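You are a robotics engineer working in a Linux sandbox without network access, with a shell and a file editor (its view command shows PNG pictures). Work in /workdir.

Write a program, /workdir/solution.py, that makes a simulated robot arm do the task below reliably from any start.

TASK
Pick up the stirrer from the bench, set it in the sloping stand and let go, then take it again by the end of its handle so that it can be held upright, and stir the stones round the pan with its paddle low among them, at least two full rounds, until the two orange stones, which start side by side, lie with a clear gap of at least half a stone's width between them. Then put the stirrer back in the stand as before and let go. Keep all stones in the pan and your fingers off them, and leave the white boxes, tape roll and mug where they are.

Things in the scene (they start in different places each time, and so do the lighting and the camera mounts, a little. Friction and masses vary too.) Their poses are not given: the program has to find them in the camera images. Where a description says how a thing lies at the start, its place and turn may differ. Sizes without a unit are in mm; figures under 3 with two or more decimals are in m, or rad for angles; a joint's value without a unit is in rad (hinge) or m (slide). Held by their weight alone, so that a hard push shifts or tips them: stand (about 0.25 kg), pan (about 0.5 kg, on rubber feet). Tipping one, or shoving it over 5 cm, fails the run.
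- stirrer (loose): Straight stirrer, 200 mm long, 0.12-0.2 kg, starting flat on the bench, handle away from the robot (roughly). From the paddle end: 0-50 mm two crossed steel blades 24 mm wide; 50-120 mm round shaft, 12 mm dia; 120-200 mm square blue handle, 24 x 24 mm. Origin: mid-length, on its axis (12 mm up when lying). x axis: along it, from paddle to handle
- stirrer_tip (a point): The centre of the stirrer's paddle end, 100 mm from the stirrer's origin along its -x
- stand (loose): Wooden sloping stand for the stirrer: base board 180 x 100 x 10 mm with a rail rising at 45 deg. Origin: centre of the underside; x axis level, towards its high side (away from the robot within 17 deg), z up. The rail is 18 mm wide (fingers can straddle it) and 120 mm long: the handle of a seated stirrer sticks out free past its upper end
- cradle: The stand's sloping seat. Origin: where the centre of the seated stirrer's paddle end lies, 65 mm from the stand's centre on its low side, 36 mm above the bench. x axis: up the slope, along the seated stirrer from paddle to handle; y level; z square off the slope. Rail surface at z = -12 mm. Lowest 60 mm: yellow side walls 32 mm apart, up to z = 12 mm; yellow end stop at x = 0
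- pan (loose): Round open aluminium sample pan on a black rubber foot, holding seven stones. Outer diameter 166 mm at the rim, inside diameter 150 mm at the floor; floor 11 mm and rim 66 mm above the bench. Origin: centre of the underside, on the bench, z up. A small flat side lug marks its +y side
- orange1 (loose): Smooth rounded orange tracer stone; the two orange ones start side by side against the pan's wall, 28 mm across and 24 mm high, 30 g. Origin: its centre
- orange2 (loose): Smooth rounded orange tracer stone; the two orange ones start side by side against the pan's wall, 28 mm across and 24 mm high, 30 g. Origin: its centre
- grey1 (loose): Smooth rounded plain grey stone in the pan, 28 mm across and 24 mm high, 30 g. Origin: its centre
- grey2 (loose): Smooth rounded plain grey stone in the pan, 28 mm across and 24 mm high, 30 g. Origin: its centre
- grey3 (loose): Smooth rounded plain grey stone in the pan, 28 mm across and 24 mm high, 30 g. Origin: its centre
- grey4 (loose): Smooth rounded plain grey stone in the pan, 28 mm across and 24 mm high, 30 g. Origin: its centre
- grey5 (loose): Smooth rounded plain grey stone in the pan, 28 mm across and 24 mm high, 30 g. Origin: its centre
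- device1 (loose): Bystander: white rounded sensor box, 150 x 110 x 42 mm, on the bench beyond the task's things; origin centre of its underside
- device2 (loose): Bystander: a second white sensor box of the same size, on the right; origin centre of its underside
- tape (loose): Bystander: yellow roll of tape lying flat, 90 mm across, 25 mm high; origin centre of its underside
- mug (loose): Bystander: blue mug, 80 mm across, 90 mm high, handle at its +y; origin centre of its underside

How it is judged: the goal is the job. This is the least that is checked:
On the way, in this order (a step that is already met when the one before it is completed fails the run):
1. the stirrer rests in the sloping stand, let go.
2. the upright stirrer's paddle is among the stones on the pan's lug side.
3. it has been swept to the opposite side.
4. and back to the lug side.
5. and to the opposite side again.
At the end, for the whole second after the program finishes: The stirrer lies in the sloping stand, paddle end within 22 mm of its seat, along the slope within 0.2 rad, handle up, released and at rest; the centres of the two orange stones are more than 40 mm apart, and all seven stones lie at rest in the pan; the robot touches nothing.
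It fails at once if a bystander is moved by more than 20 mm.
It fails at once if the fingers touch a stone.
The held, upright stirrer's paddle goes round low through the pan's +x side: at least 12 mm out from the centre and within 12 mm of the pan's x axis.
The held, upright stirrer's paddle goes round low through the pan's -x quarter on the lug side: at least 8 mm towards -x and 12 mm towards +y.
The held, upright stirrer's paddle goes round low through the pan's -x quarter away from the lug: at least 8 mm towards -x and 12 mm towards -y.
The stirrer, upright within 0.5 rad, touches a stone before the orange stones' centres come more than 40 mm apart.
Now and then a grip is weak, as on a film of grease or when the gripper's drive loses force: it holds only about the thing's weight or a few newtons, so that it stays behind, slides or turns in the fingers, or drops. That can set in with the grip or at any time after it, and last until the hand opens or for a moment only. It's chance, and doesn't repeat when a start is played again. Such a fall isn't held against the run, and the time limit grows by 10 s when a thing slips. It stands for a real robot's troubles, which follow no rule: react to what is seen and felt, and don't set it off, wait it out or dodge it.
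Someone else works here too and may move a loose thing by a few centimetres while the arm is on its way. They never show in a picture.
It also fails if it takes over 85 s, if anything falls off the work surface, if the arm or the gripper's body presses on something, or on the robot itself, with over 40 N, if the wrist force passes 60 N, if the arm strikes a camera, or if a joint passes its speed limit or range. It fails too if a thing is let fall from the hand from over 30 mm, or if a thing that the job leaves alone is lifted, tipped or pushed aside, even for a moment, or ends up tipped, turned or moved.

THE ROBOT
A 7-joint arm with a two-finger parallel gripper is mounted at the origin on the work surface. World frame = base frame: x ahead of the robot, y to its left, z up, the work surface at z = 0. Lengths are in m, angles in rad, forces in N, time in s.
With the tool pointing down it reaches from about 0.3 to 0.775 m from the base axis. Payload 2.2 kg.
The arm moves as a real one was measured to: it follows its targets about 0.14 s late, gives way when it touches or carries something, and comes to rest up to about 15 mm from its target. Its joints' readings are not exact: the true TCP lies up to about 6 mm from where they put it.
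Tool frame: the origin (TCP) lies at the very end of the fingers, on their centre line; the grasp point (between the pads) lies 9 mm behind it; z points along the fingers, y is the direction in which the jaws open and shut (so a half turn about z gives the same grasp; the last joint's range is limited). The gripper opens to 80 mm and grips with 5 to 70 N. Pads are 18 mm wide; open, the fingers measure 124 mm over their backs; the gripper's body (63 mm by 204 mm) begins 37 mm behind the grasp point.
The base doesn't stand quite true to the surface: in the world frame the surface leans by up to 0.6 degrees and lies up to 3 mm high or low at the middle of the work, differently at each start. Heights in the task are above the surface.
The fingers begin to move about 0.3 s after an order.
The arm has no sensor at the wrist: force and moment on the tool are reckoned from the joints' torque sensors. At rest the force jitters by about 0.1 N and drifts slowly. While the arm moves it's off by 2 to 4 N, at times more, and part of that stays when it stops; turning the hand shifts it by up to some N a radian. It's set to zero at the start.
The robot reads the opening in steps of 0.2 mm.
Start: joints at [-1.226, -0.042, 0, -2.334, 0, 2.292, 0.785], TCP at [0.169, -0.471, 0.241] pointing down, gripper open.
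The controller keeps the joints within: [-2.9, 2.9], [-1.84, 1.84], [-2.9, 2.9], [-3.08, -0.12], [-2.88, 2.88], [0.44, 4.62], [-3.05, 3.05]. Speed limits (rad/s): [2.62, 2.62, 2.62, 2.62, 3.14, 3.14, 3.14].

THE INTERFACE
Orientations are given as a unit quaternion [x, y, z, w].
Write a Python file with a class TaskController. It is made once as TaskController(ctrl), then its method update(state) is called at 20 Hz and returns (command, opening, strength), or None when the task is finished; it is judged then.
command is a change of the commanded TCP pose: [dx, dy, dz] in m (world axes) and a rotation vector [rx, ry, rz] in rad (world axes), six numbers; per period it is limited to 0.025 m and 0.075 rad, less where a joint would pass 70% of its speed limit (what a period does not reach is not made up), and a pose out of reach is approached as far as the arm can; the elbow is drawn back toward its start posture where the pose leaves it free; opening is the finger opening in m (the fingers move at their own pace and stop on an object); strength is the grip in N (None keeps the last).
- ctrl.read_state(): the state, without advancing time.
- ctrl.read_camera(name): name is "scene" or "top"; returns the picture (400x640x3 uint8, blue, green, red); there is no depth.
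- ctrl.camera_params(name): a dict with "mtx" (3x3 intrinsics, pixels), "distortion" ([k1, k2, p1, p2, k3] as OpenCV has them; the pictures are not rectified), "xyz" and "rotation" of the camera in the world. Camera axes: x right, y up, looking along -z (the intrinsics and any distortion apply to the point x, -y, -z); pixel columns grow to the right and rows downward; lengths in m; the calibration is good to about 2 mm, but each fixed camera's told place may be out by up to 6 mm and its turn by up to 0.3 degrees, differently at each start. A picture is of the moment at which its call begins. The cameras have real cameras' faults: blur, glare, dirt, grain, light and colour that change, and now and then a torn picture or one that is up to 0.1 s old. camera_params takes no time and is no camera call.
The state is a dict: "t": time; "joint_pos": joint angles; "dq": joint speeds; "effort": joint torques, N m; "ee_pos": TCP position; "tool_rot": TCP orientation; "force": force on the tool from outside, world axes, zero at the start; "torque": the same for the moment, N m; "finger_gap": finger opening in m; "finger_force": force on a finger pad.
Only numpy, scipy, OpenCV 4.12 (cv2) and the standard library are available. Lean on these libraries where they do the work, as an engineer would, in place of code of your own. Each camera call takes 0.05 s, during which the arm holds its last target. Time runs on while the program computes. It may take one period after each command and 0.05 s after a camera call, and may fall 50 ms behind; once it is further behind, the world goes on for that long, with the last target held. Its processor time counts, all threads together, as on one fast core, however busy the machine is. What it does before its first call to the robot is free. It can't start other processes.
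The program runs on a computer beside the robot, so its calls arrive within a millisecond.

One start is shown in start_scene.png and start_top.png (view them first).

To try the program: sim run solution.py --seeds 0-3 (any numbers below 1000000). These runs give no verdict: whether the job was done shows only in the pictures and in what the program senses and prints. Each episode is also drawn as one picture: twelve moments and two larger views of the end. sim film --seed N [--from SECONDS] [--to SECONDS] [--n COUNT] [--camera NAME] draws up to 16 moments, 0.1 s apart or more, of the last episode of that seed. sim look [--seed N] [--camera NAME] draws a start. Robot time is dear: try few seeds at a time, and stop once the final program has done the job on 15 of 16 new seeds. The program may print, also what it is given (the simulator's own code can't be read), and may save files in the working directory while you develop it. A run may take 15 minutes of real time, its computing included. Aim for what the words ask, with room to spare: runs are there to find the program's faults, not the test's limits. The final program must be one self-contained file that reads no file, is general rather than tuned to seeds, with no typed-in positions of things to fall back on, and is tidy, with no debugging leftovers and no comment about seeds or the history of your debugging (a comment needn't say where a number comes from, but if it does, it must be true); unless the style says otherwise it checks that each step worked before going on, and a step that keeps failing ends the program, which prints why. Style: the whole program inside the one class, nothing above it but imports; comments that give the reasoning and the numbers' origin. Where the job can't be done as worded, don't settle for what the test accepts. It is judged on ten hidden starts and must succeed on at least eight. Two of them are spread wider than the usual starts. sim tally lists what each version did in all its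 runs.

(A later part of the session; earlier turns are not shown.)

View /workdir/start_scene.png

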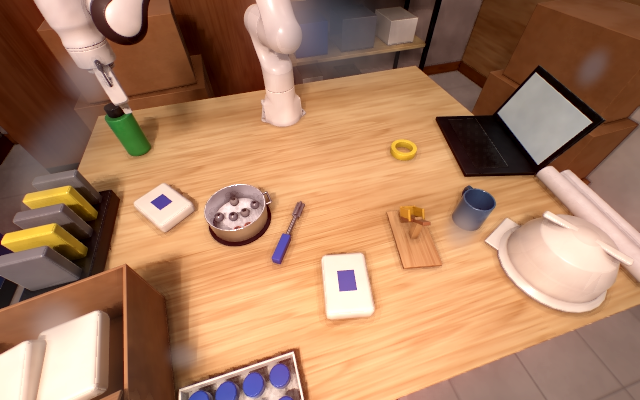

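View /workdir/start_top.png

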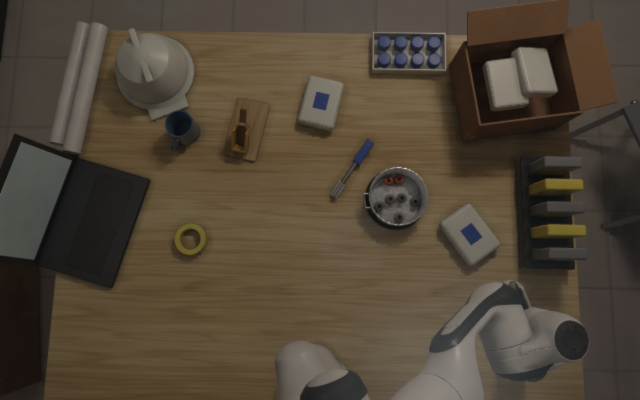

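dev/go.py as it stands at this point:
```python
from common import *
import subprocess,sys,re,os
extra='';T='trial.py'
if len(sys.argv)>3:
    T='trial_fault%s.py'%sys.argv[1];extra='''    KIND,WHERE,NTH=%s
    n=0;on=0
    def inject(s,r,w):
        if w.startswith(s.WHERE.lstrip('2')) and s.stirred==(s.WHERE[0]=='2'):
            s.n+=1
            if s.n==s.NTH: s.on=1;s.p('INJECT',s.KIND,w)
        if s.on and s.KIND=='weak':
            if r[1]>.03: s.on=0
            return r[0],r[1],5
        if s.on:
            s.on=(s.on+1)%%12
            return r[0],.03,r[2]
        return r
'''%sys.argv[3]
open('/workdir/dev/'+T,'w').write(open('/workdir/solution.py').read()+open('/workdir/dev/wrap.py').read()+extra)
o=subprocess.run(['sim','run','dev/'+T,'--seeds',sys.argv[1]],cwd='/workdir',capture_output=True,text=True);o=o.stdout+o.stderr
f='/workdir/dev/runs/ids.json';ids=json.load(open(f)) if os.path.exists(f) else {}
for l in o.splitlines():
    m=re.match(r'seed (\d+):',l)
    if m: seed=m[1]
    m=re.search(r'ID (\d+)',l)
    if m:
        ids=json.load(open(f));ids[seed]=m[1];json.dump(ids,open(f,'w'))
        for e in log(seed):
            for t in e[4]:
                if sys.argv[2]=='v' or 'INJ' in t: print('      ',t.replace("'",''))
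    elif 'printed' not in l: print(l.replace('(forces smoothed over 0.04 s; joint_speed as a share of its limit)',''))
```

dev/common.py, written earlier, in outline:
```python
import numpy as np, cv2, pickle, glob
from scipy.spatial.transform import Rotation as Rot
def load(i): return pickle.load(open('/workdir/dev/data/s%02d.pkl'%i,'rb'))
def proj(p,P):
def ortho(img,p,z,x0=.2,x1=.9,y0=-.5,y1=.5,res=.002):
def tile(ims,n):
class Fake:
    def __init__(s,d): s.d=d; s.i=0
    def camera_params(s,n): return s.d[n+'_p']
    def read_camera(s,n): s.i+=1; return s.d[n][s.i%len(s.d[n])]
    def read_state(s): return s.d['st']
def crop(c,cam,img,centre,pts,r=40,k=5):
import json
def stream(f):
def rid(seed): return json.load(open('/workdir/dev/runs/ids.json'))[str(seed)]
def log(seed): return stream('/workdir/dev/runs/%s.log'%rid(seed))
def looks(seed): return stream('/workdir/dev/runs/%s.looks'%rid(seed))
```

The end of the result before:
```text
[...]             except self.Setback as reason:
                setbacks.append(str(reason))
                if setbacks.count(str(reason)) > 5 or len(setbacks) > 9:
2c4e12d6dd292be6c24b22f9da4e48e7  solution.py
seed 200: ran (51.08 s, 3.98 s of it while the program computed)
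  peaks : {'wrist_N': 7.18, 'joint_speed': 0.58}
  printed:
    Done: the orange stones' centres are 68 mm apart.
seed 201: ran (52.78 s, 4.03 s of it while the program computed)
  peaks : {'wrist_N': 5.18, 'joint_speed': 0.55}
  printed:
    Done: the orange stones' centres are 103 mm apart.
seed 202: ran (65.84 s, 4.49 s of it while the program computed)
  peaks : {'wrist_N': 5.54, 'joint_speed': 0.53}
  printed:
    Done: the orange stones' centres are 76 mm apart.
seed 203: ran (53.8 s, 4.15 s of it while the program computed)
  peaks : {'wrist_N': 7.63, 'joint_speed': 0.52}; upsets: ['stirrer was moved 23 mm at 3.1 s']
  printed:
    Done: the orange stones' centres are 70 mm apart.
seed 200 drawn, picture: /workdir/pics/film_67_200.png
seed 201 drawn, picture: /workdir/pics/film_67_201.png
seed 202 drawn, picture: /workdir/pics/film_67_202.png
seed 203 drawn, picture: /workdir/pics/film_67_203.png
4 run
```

```bash
cd /workdir; cat > dev/ends.py <<'E'
import cv2,glob,sys,os,numpy as np
r=[cv2.imread(max(glob.glob('/workdir/pics/film_*_%s.png'%s),key=os.path.getmtime))[675:] for s in sys.argv[1:]]
r=[cv2.resize(np.hstack([a[90:310,80:520],a[140:360,670:1150]]),None,fx=2,fy=2,interpolation=cv2.INTER_CUBIC) for a in r]
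cv2.imwrite('/workdir/dev/ends%s.png'%sys.argv[1],np.vstack(r))
E
python3 dev/ends.py 200 201 202 203; sim run solution.py --seeds 204-207 | sed 's/(forces smoothed[^)]*)//' | tee dev/f2.txt; python3 dev/ends.py 204 205 206 207
```

View /workdir/dev/ends200.png

View /workdir/dev/ends204.png

```text
seed 204: stopped at 85.00 s: out of time (85.0 s, 5.28 s of it while the program computed)
  peaks : {'wrist_N': 6.26, 'joint_speed': 0.52}
  printed:
    45.2 s: the orange stones are not to be seen; trying again.
    63.9 s: the orange stones are not to be seen; trying again.
    82.8 s: the orange stones are not to be seen; trying again.
seed 205: ran (52.23 s, 3.83 s of it while the program computed)
  peaks : {'wrist_N': 5.77, 'joint_speed': 0.6}; upsets: ['stirrer was moved 21 mm at 3.1 s']
  printed:
    Done: the orange stones' centres are 76 mm apart.
seed 206: ran (65.63 s, 4.62 s of it while the program computed)
  peaks : {'wrist_N': 5.05, 'joint_speed': 0.52}; upsets: ['stirrer was moved 22 mm at 3.3 s']
  printed:
    21.1 s: the grip gave way; gripping afresh.
    Done: the orange stones' centres are 94 mm apart.
seed 207: ran (57.63 s, 4.58 s of it while the program computed)
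  peaks : {'wrist_N': 5.8, 'joint_speed': 0.61}; upsets: ['stirrer was moved 16 mm at 3.2 s']
  printed:
    8.4 s: the grip gave way; gripping afresh.
    15.7 s: the paddle did not come down in the cradle; trying again.
    Done: the orange stones' centres are 78 mm apart.
seed 204 drawn, picture: /workdir/pics/film_71_204.png
seed 205 drawn, picture: /workdir/pics/film_71_205.png
seed 206 drawn, picture: /workdir/pics/film_71_206.png
seed 207 drawn, picture: /workdir/pics/film_71_207.png
4 run
```

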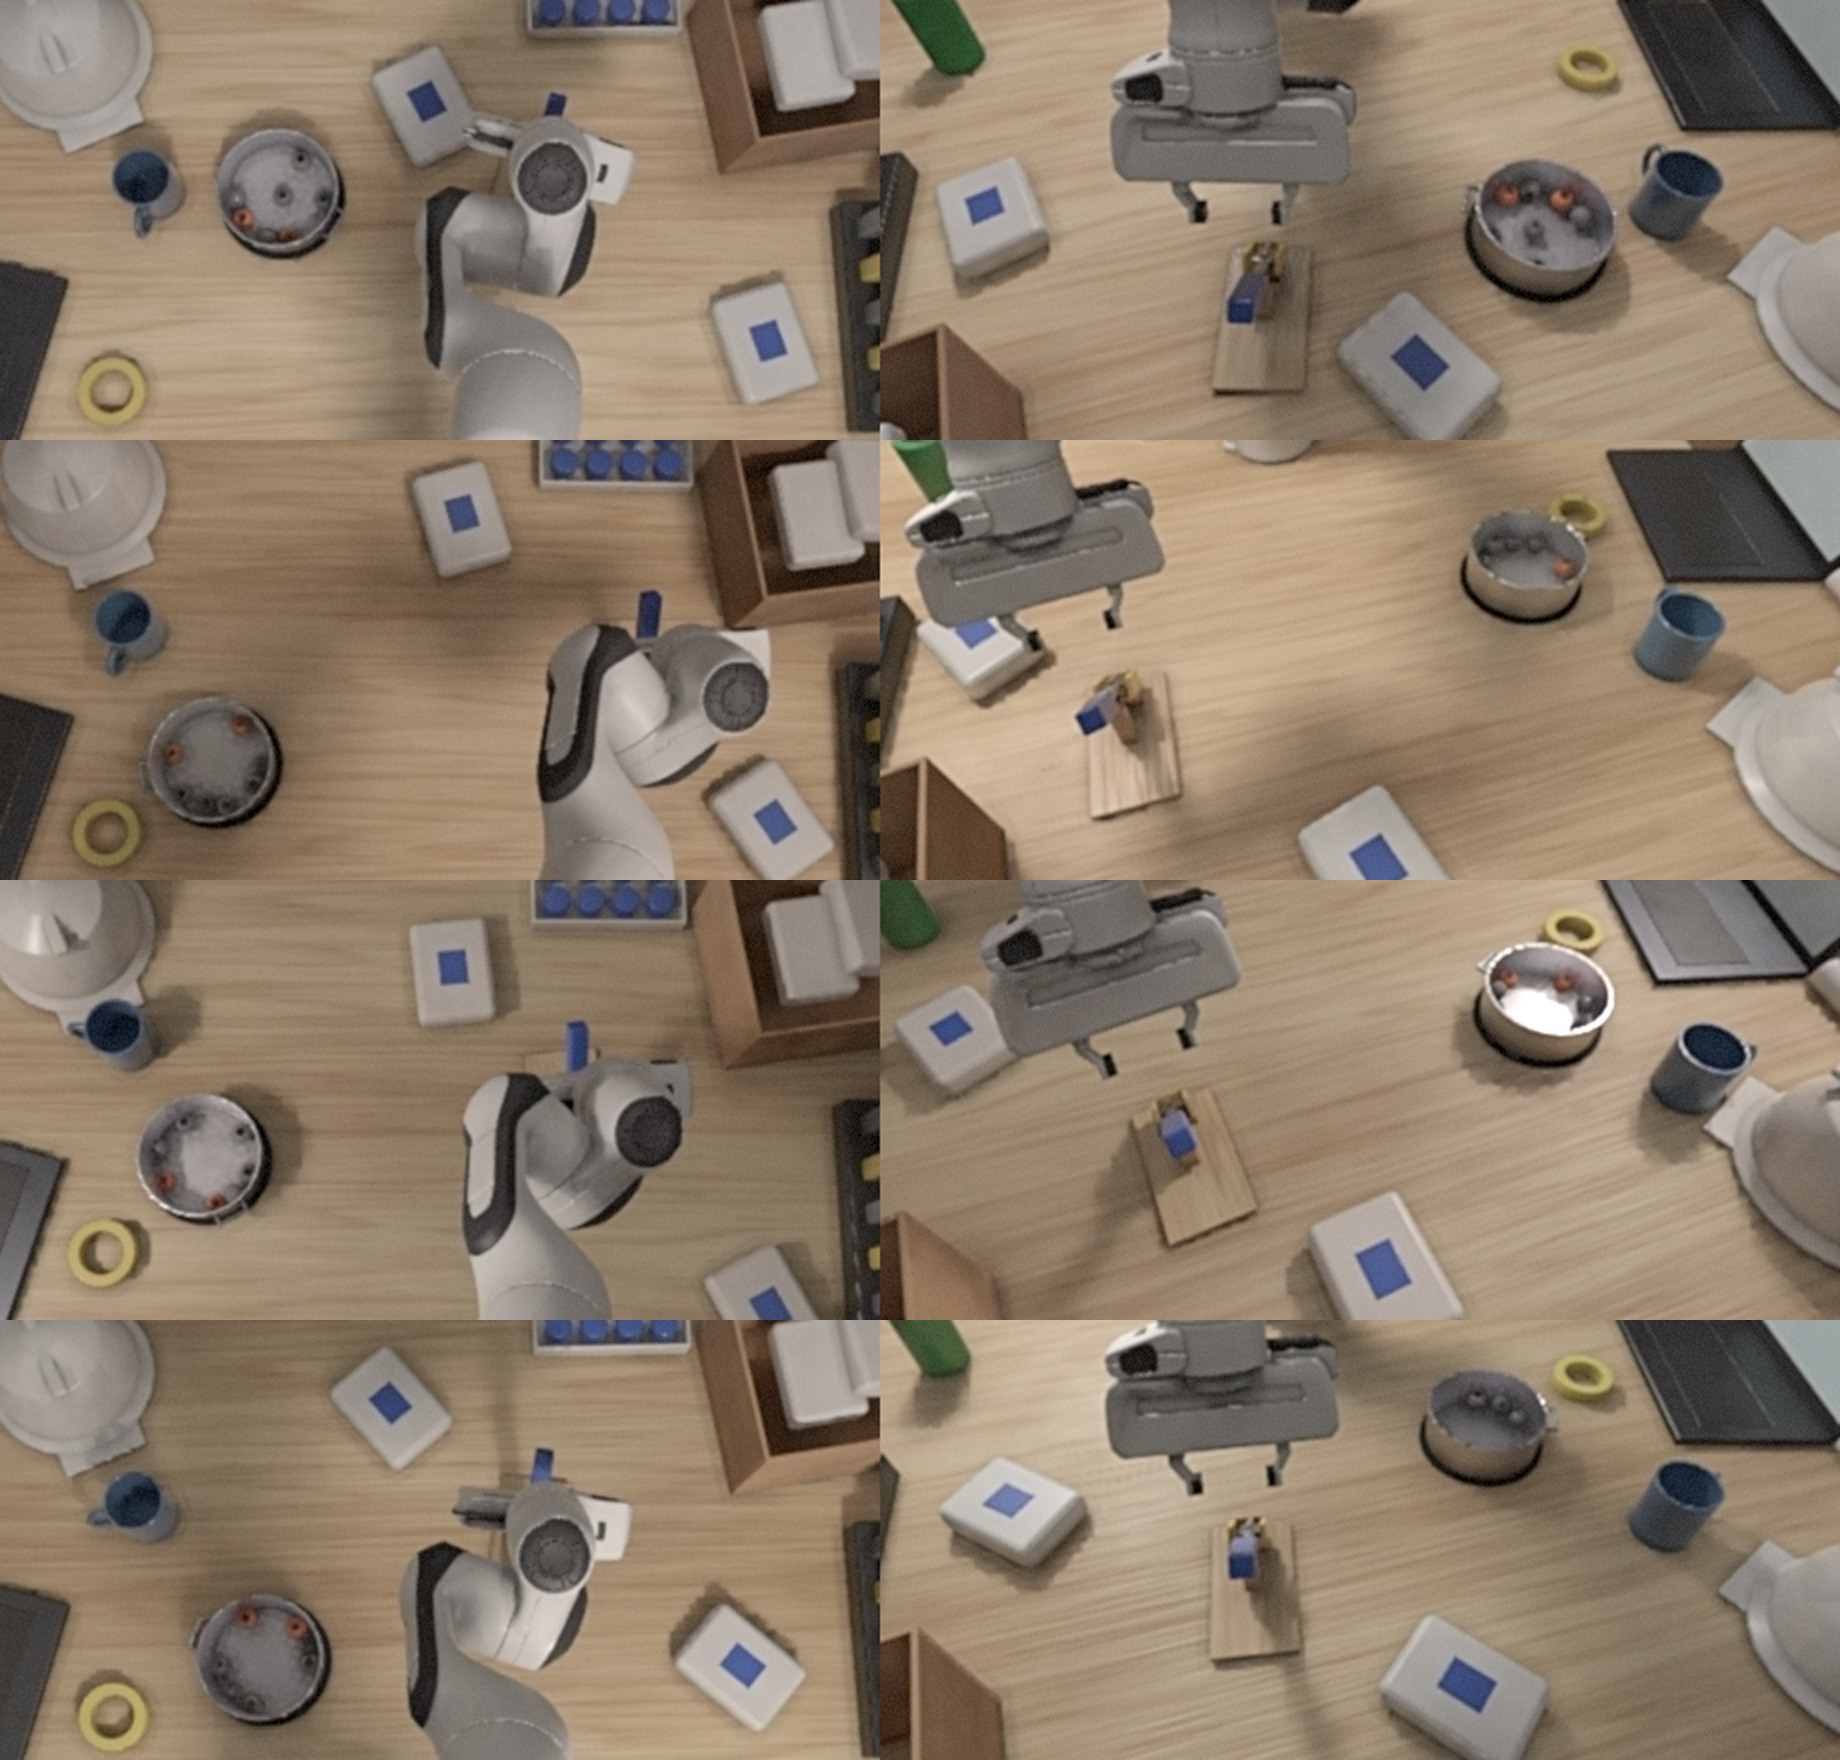

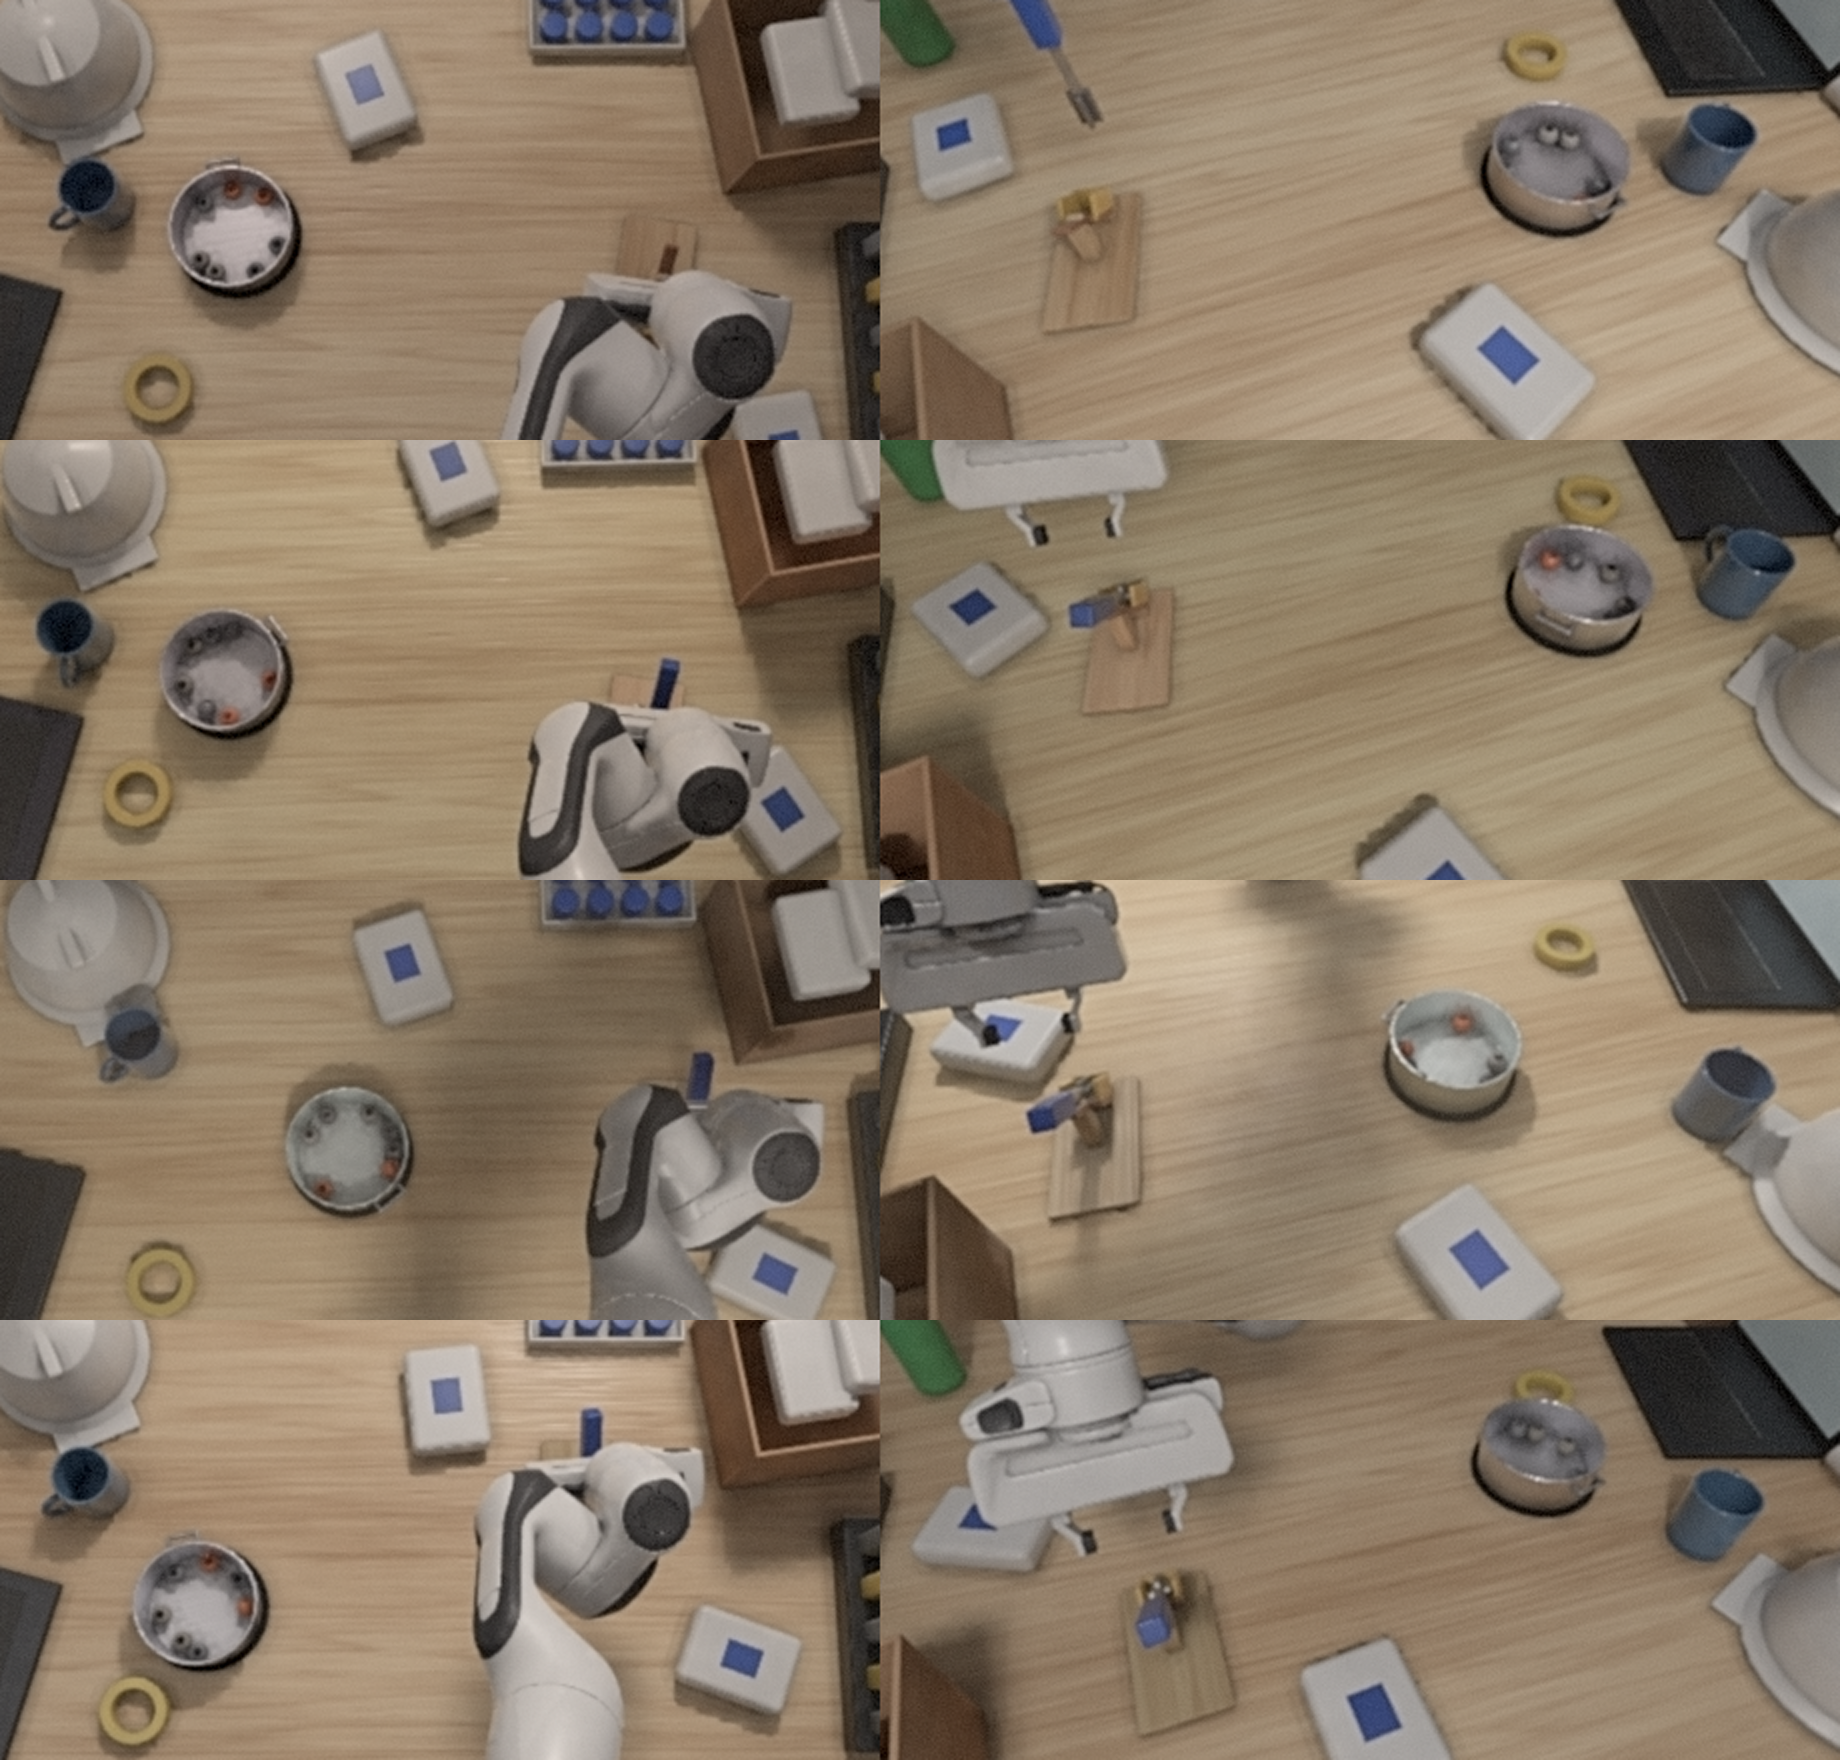

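```bash
cd /workdir/dev; export OMP_NUM_THREADS=1; python3 go.py 204 v > o1.txt; python3 go.py 202 v >> o1.txt; grep -v -E "hold drift|seated|grasp" o1.txt | cut -c1-160; cat > st.py <<'E'
from common import *
import sys
ims=[]
for s in sys.argv[1:]:
  for d in [d for d in looks(s) if d['tag']=='stones'][:5]:
    c=restore(d);ce=np.r_[c.pan.pose[:2],.03]
    for cam in c.cams: ims.append(cv2.resize(crop(c,cam,d['raw'][cam.name],ce,[],38,4),(300,300)))
    cv2.putText(ims[-2],'%s %.1f'%(s,d['st']['t']),(4,14),0,.5,(0,255,255))
    grid=c._grid((-0.08,0.081),(-0.08,0.081),.027,.002);red=c._sample(c.top,c.top.colour,grid+np.r_[c.pan.pose[:2],0])[...,2]
    ins=np.linalg.norm(grid[...,:2],axis=2)<.065;red=red-np.median(red[ins]);b=cv2.GaussianBlur(red,(0,0),3.5)*ins
    print(s,d['st']['t'],[(list((a*1e3).round()),round(float(v),3)) for a,v in c._peaks(b,grid[...,:2],3,.025)].__repr__().replace('np.float64',''))
    ims.append(cv2.resize(cv2.cvtColor((red[::-1,::-1]*400+60).clip(0,255).astype(np.uint8),8),(300,300)))
cv2.imwrite('m0.png',tile(ims,6))
E
python3 st.py 204 202
```

View /workdir/dev/m0.png

```text
seed 204: ran (55.58 s, 3.82 s of it while the program computed)
  peaks : {'wrist_N': 6.31, 'joint_speed': 0.65}
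       7.0 felt 0.0264 None
       15.3 felt 0.1338 [ 0.469 -0.318  0.035]
       22.8 orange ([[24.0, -48.0], [-2.0, -52.0]], 26)
       28.0 felt 0.1962 [0.612 0.234 0.014]
       31.2 MOVED pan [ 0.4 -7.1  0. ]
       43.4 orange ([[54.0, -22.0], [-6.0, -60.0]], 71)
       47.1 felt 0.2189 [ 0.478 -0.32   0.037]
       51.4 orange None
       54.2 orange ([[54.0, -22.0], [-6.0, -60.0]], 71)
       54.2 END
       54.3 orange ([[54.0, -22.0], [-8.0, -60.0]], 73)
    Done: the orange stones' centres are 71 mm apart.
seed 204 drawn, picture: /workdir/pics/film_72_204.png
1 run
seed 202: ran (55.25 s, 4.15 s of it while the program computed)
  peaks : {'wrist_N': 5.51, 'joint_speed': 0.54}
       6.7 felt 0.0214 None
       15.2 felt 0.1342 [ 0.531 -0.215  0.031]
       15.3 MOVED stand [ 3.7  2.9 -2.3]
       22.4 orange ([[-16.0, 52.0], [-38.0, 40.0]], 25)
       29.4 felt 0.1908 [0.517 0.315 0.012]
       29.4 INJ regrip 
       30.1 INJ regripped 69.97230291366577 0.023327999999999998
       37.8 MOVED pan [-2.8 -4.   0. ]
       45.1 orange ([[18.0, 60.0], [-60.0, -18.0]], 110)
       48.9 felt 0.2158 [ 0.542 -0.208  0.037]
       53.8 orange ([[18.0, 60.0], [-60.0, -18.0]], 110)
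       53.8 END
       54.0 orange ([[16.0, 60.0], [-58.0, -20.0]], 109)
    29.4 s: the grip gave way; gripping afresh.
    Done: the orange stones' centres are 110 mm apart.
seed 202 drawn, picture: /workdir/pics/film_73_202.png
1 run
204 22.7917 [([(24.0), (-48.0)], 0.113), ([(-2.0), (-52.0)], 0.103), ([(56.0), (30.0)], 0.055)]
204 43.35 [([(54.0), (-22.0)], 0.159), ([(-6.0), (-60.0)], 0.074), ([(54.0), (36.0)], 0.051)]
204 51.3917 [([(54.0), (-22.0)], 0.174), ([(-6.0), (-60.0)], 0.068), ([(56.0), (32.0)], 0.061)]
204 54.175 [([(54.0), (-22.0)], 0.161), ([(-6.0), (-60.0)], 0.077), ([(56.0), (32.0)], 0.04)]
204 54.275 [([(54.0), (-22.0)], 0.149), ([(-8.0), (-60.0)], 0.076), ([(58.0), (28.0)], 0.053)]
202 22.4083 [([(-16.0), (52.0)], 0.482), ([(-38.0), (40.0)], 0.481), ([(20.0), (10.0)], 0.071)]
202 45.1417 [([(18.0), (60.0)], 0.449), ([(-60.0), (-18.0)], 0.367), ([(-4.0), (48.0)], 0.083)]
202 53.7667 [([(18.0), (60.0)], 0.467), ([(-60.0), (-18.0)], 0.36), ([(26.0), (36.0)], 0.057)]
202 53.95 [([(16.0), (60.0)], 0.445), ([(-58.0), (-20.0)], 0.358), ([(34.0), (42.0)], 0.05)]
```

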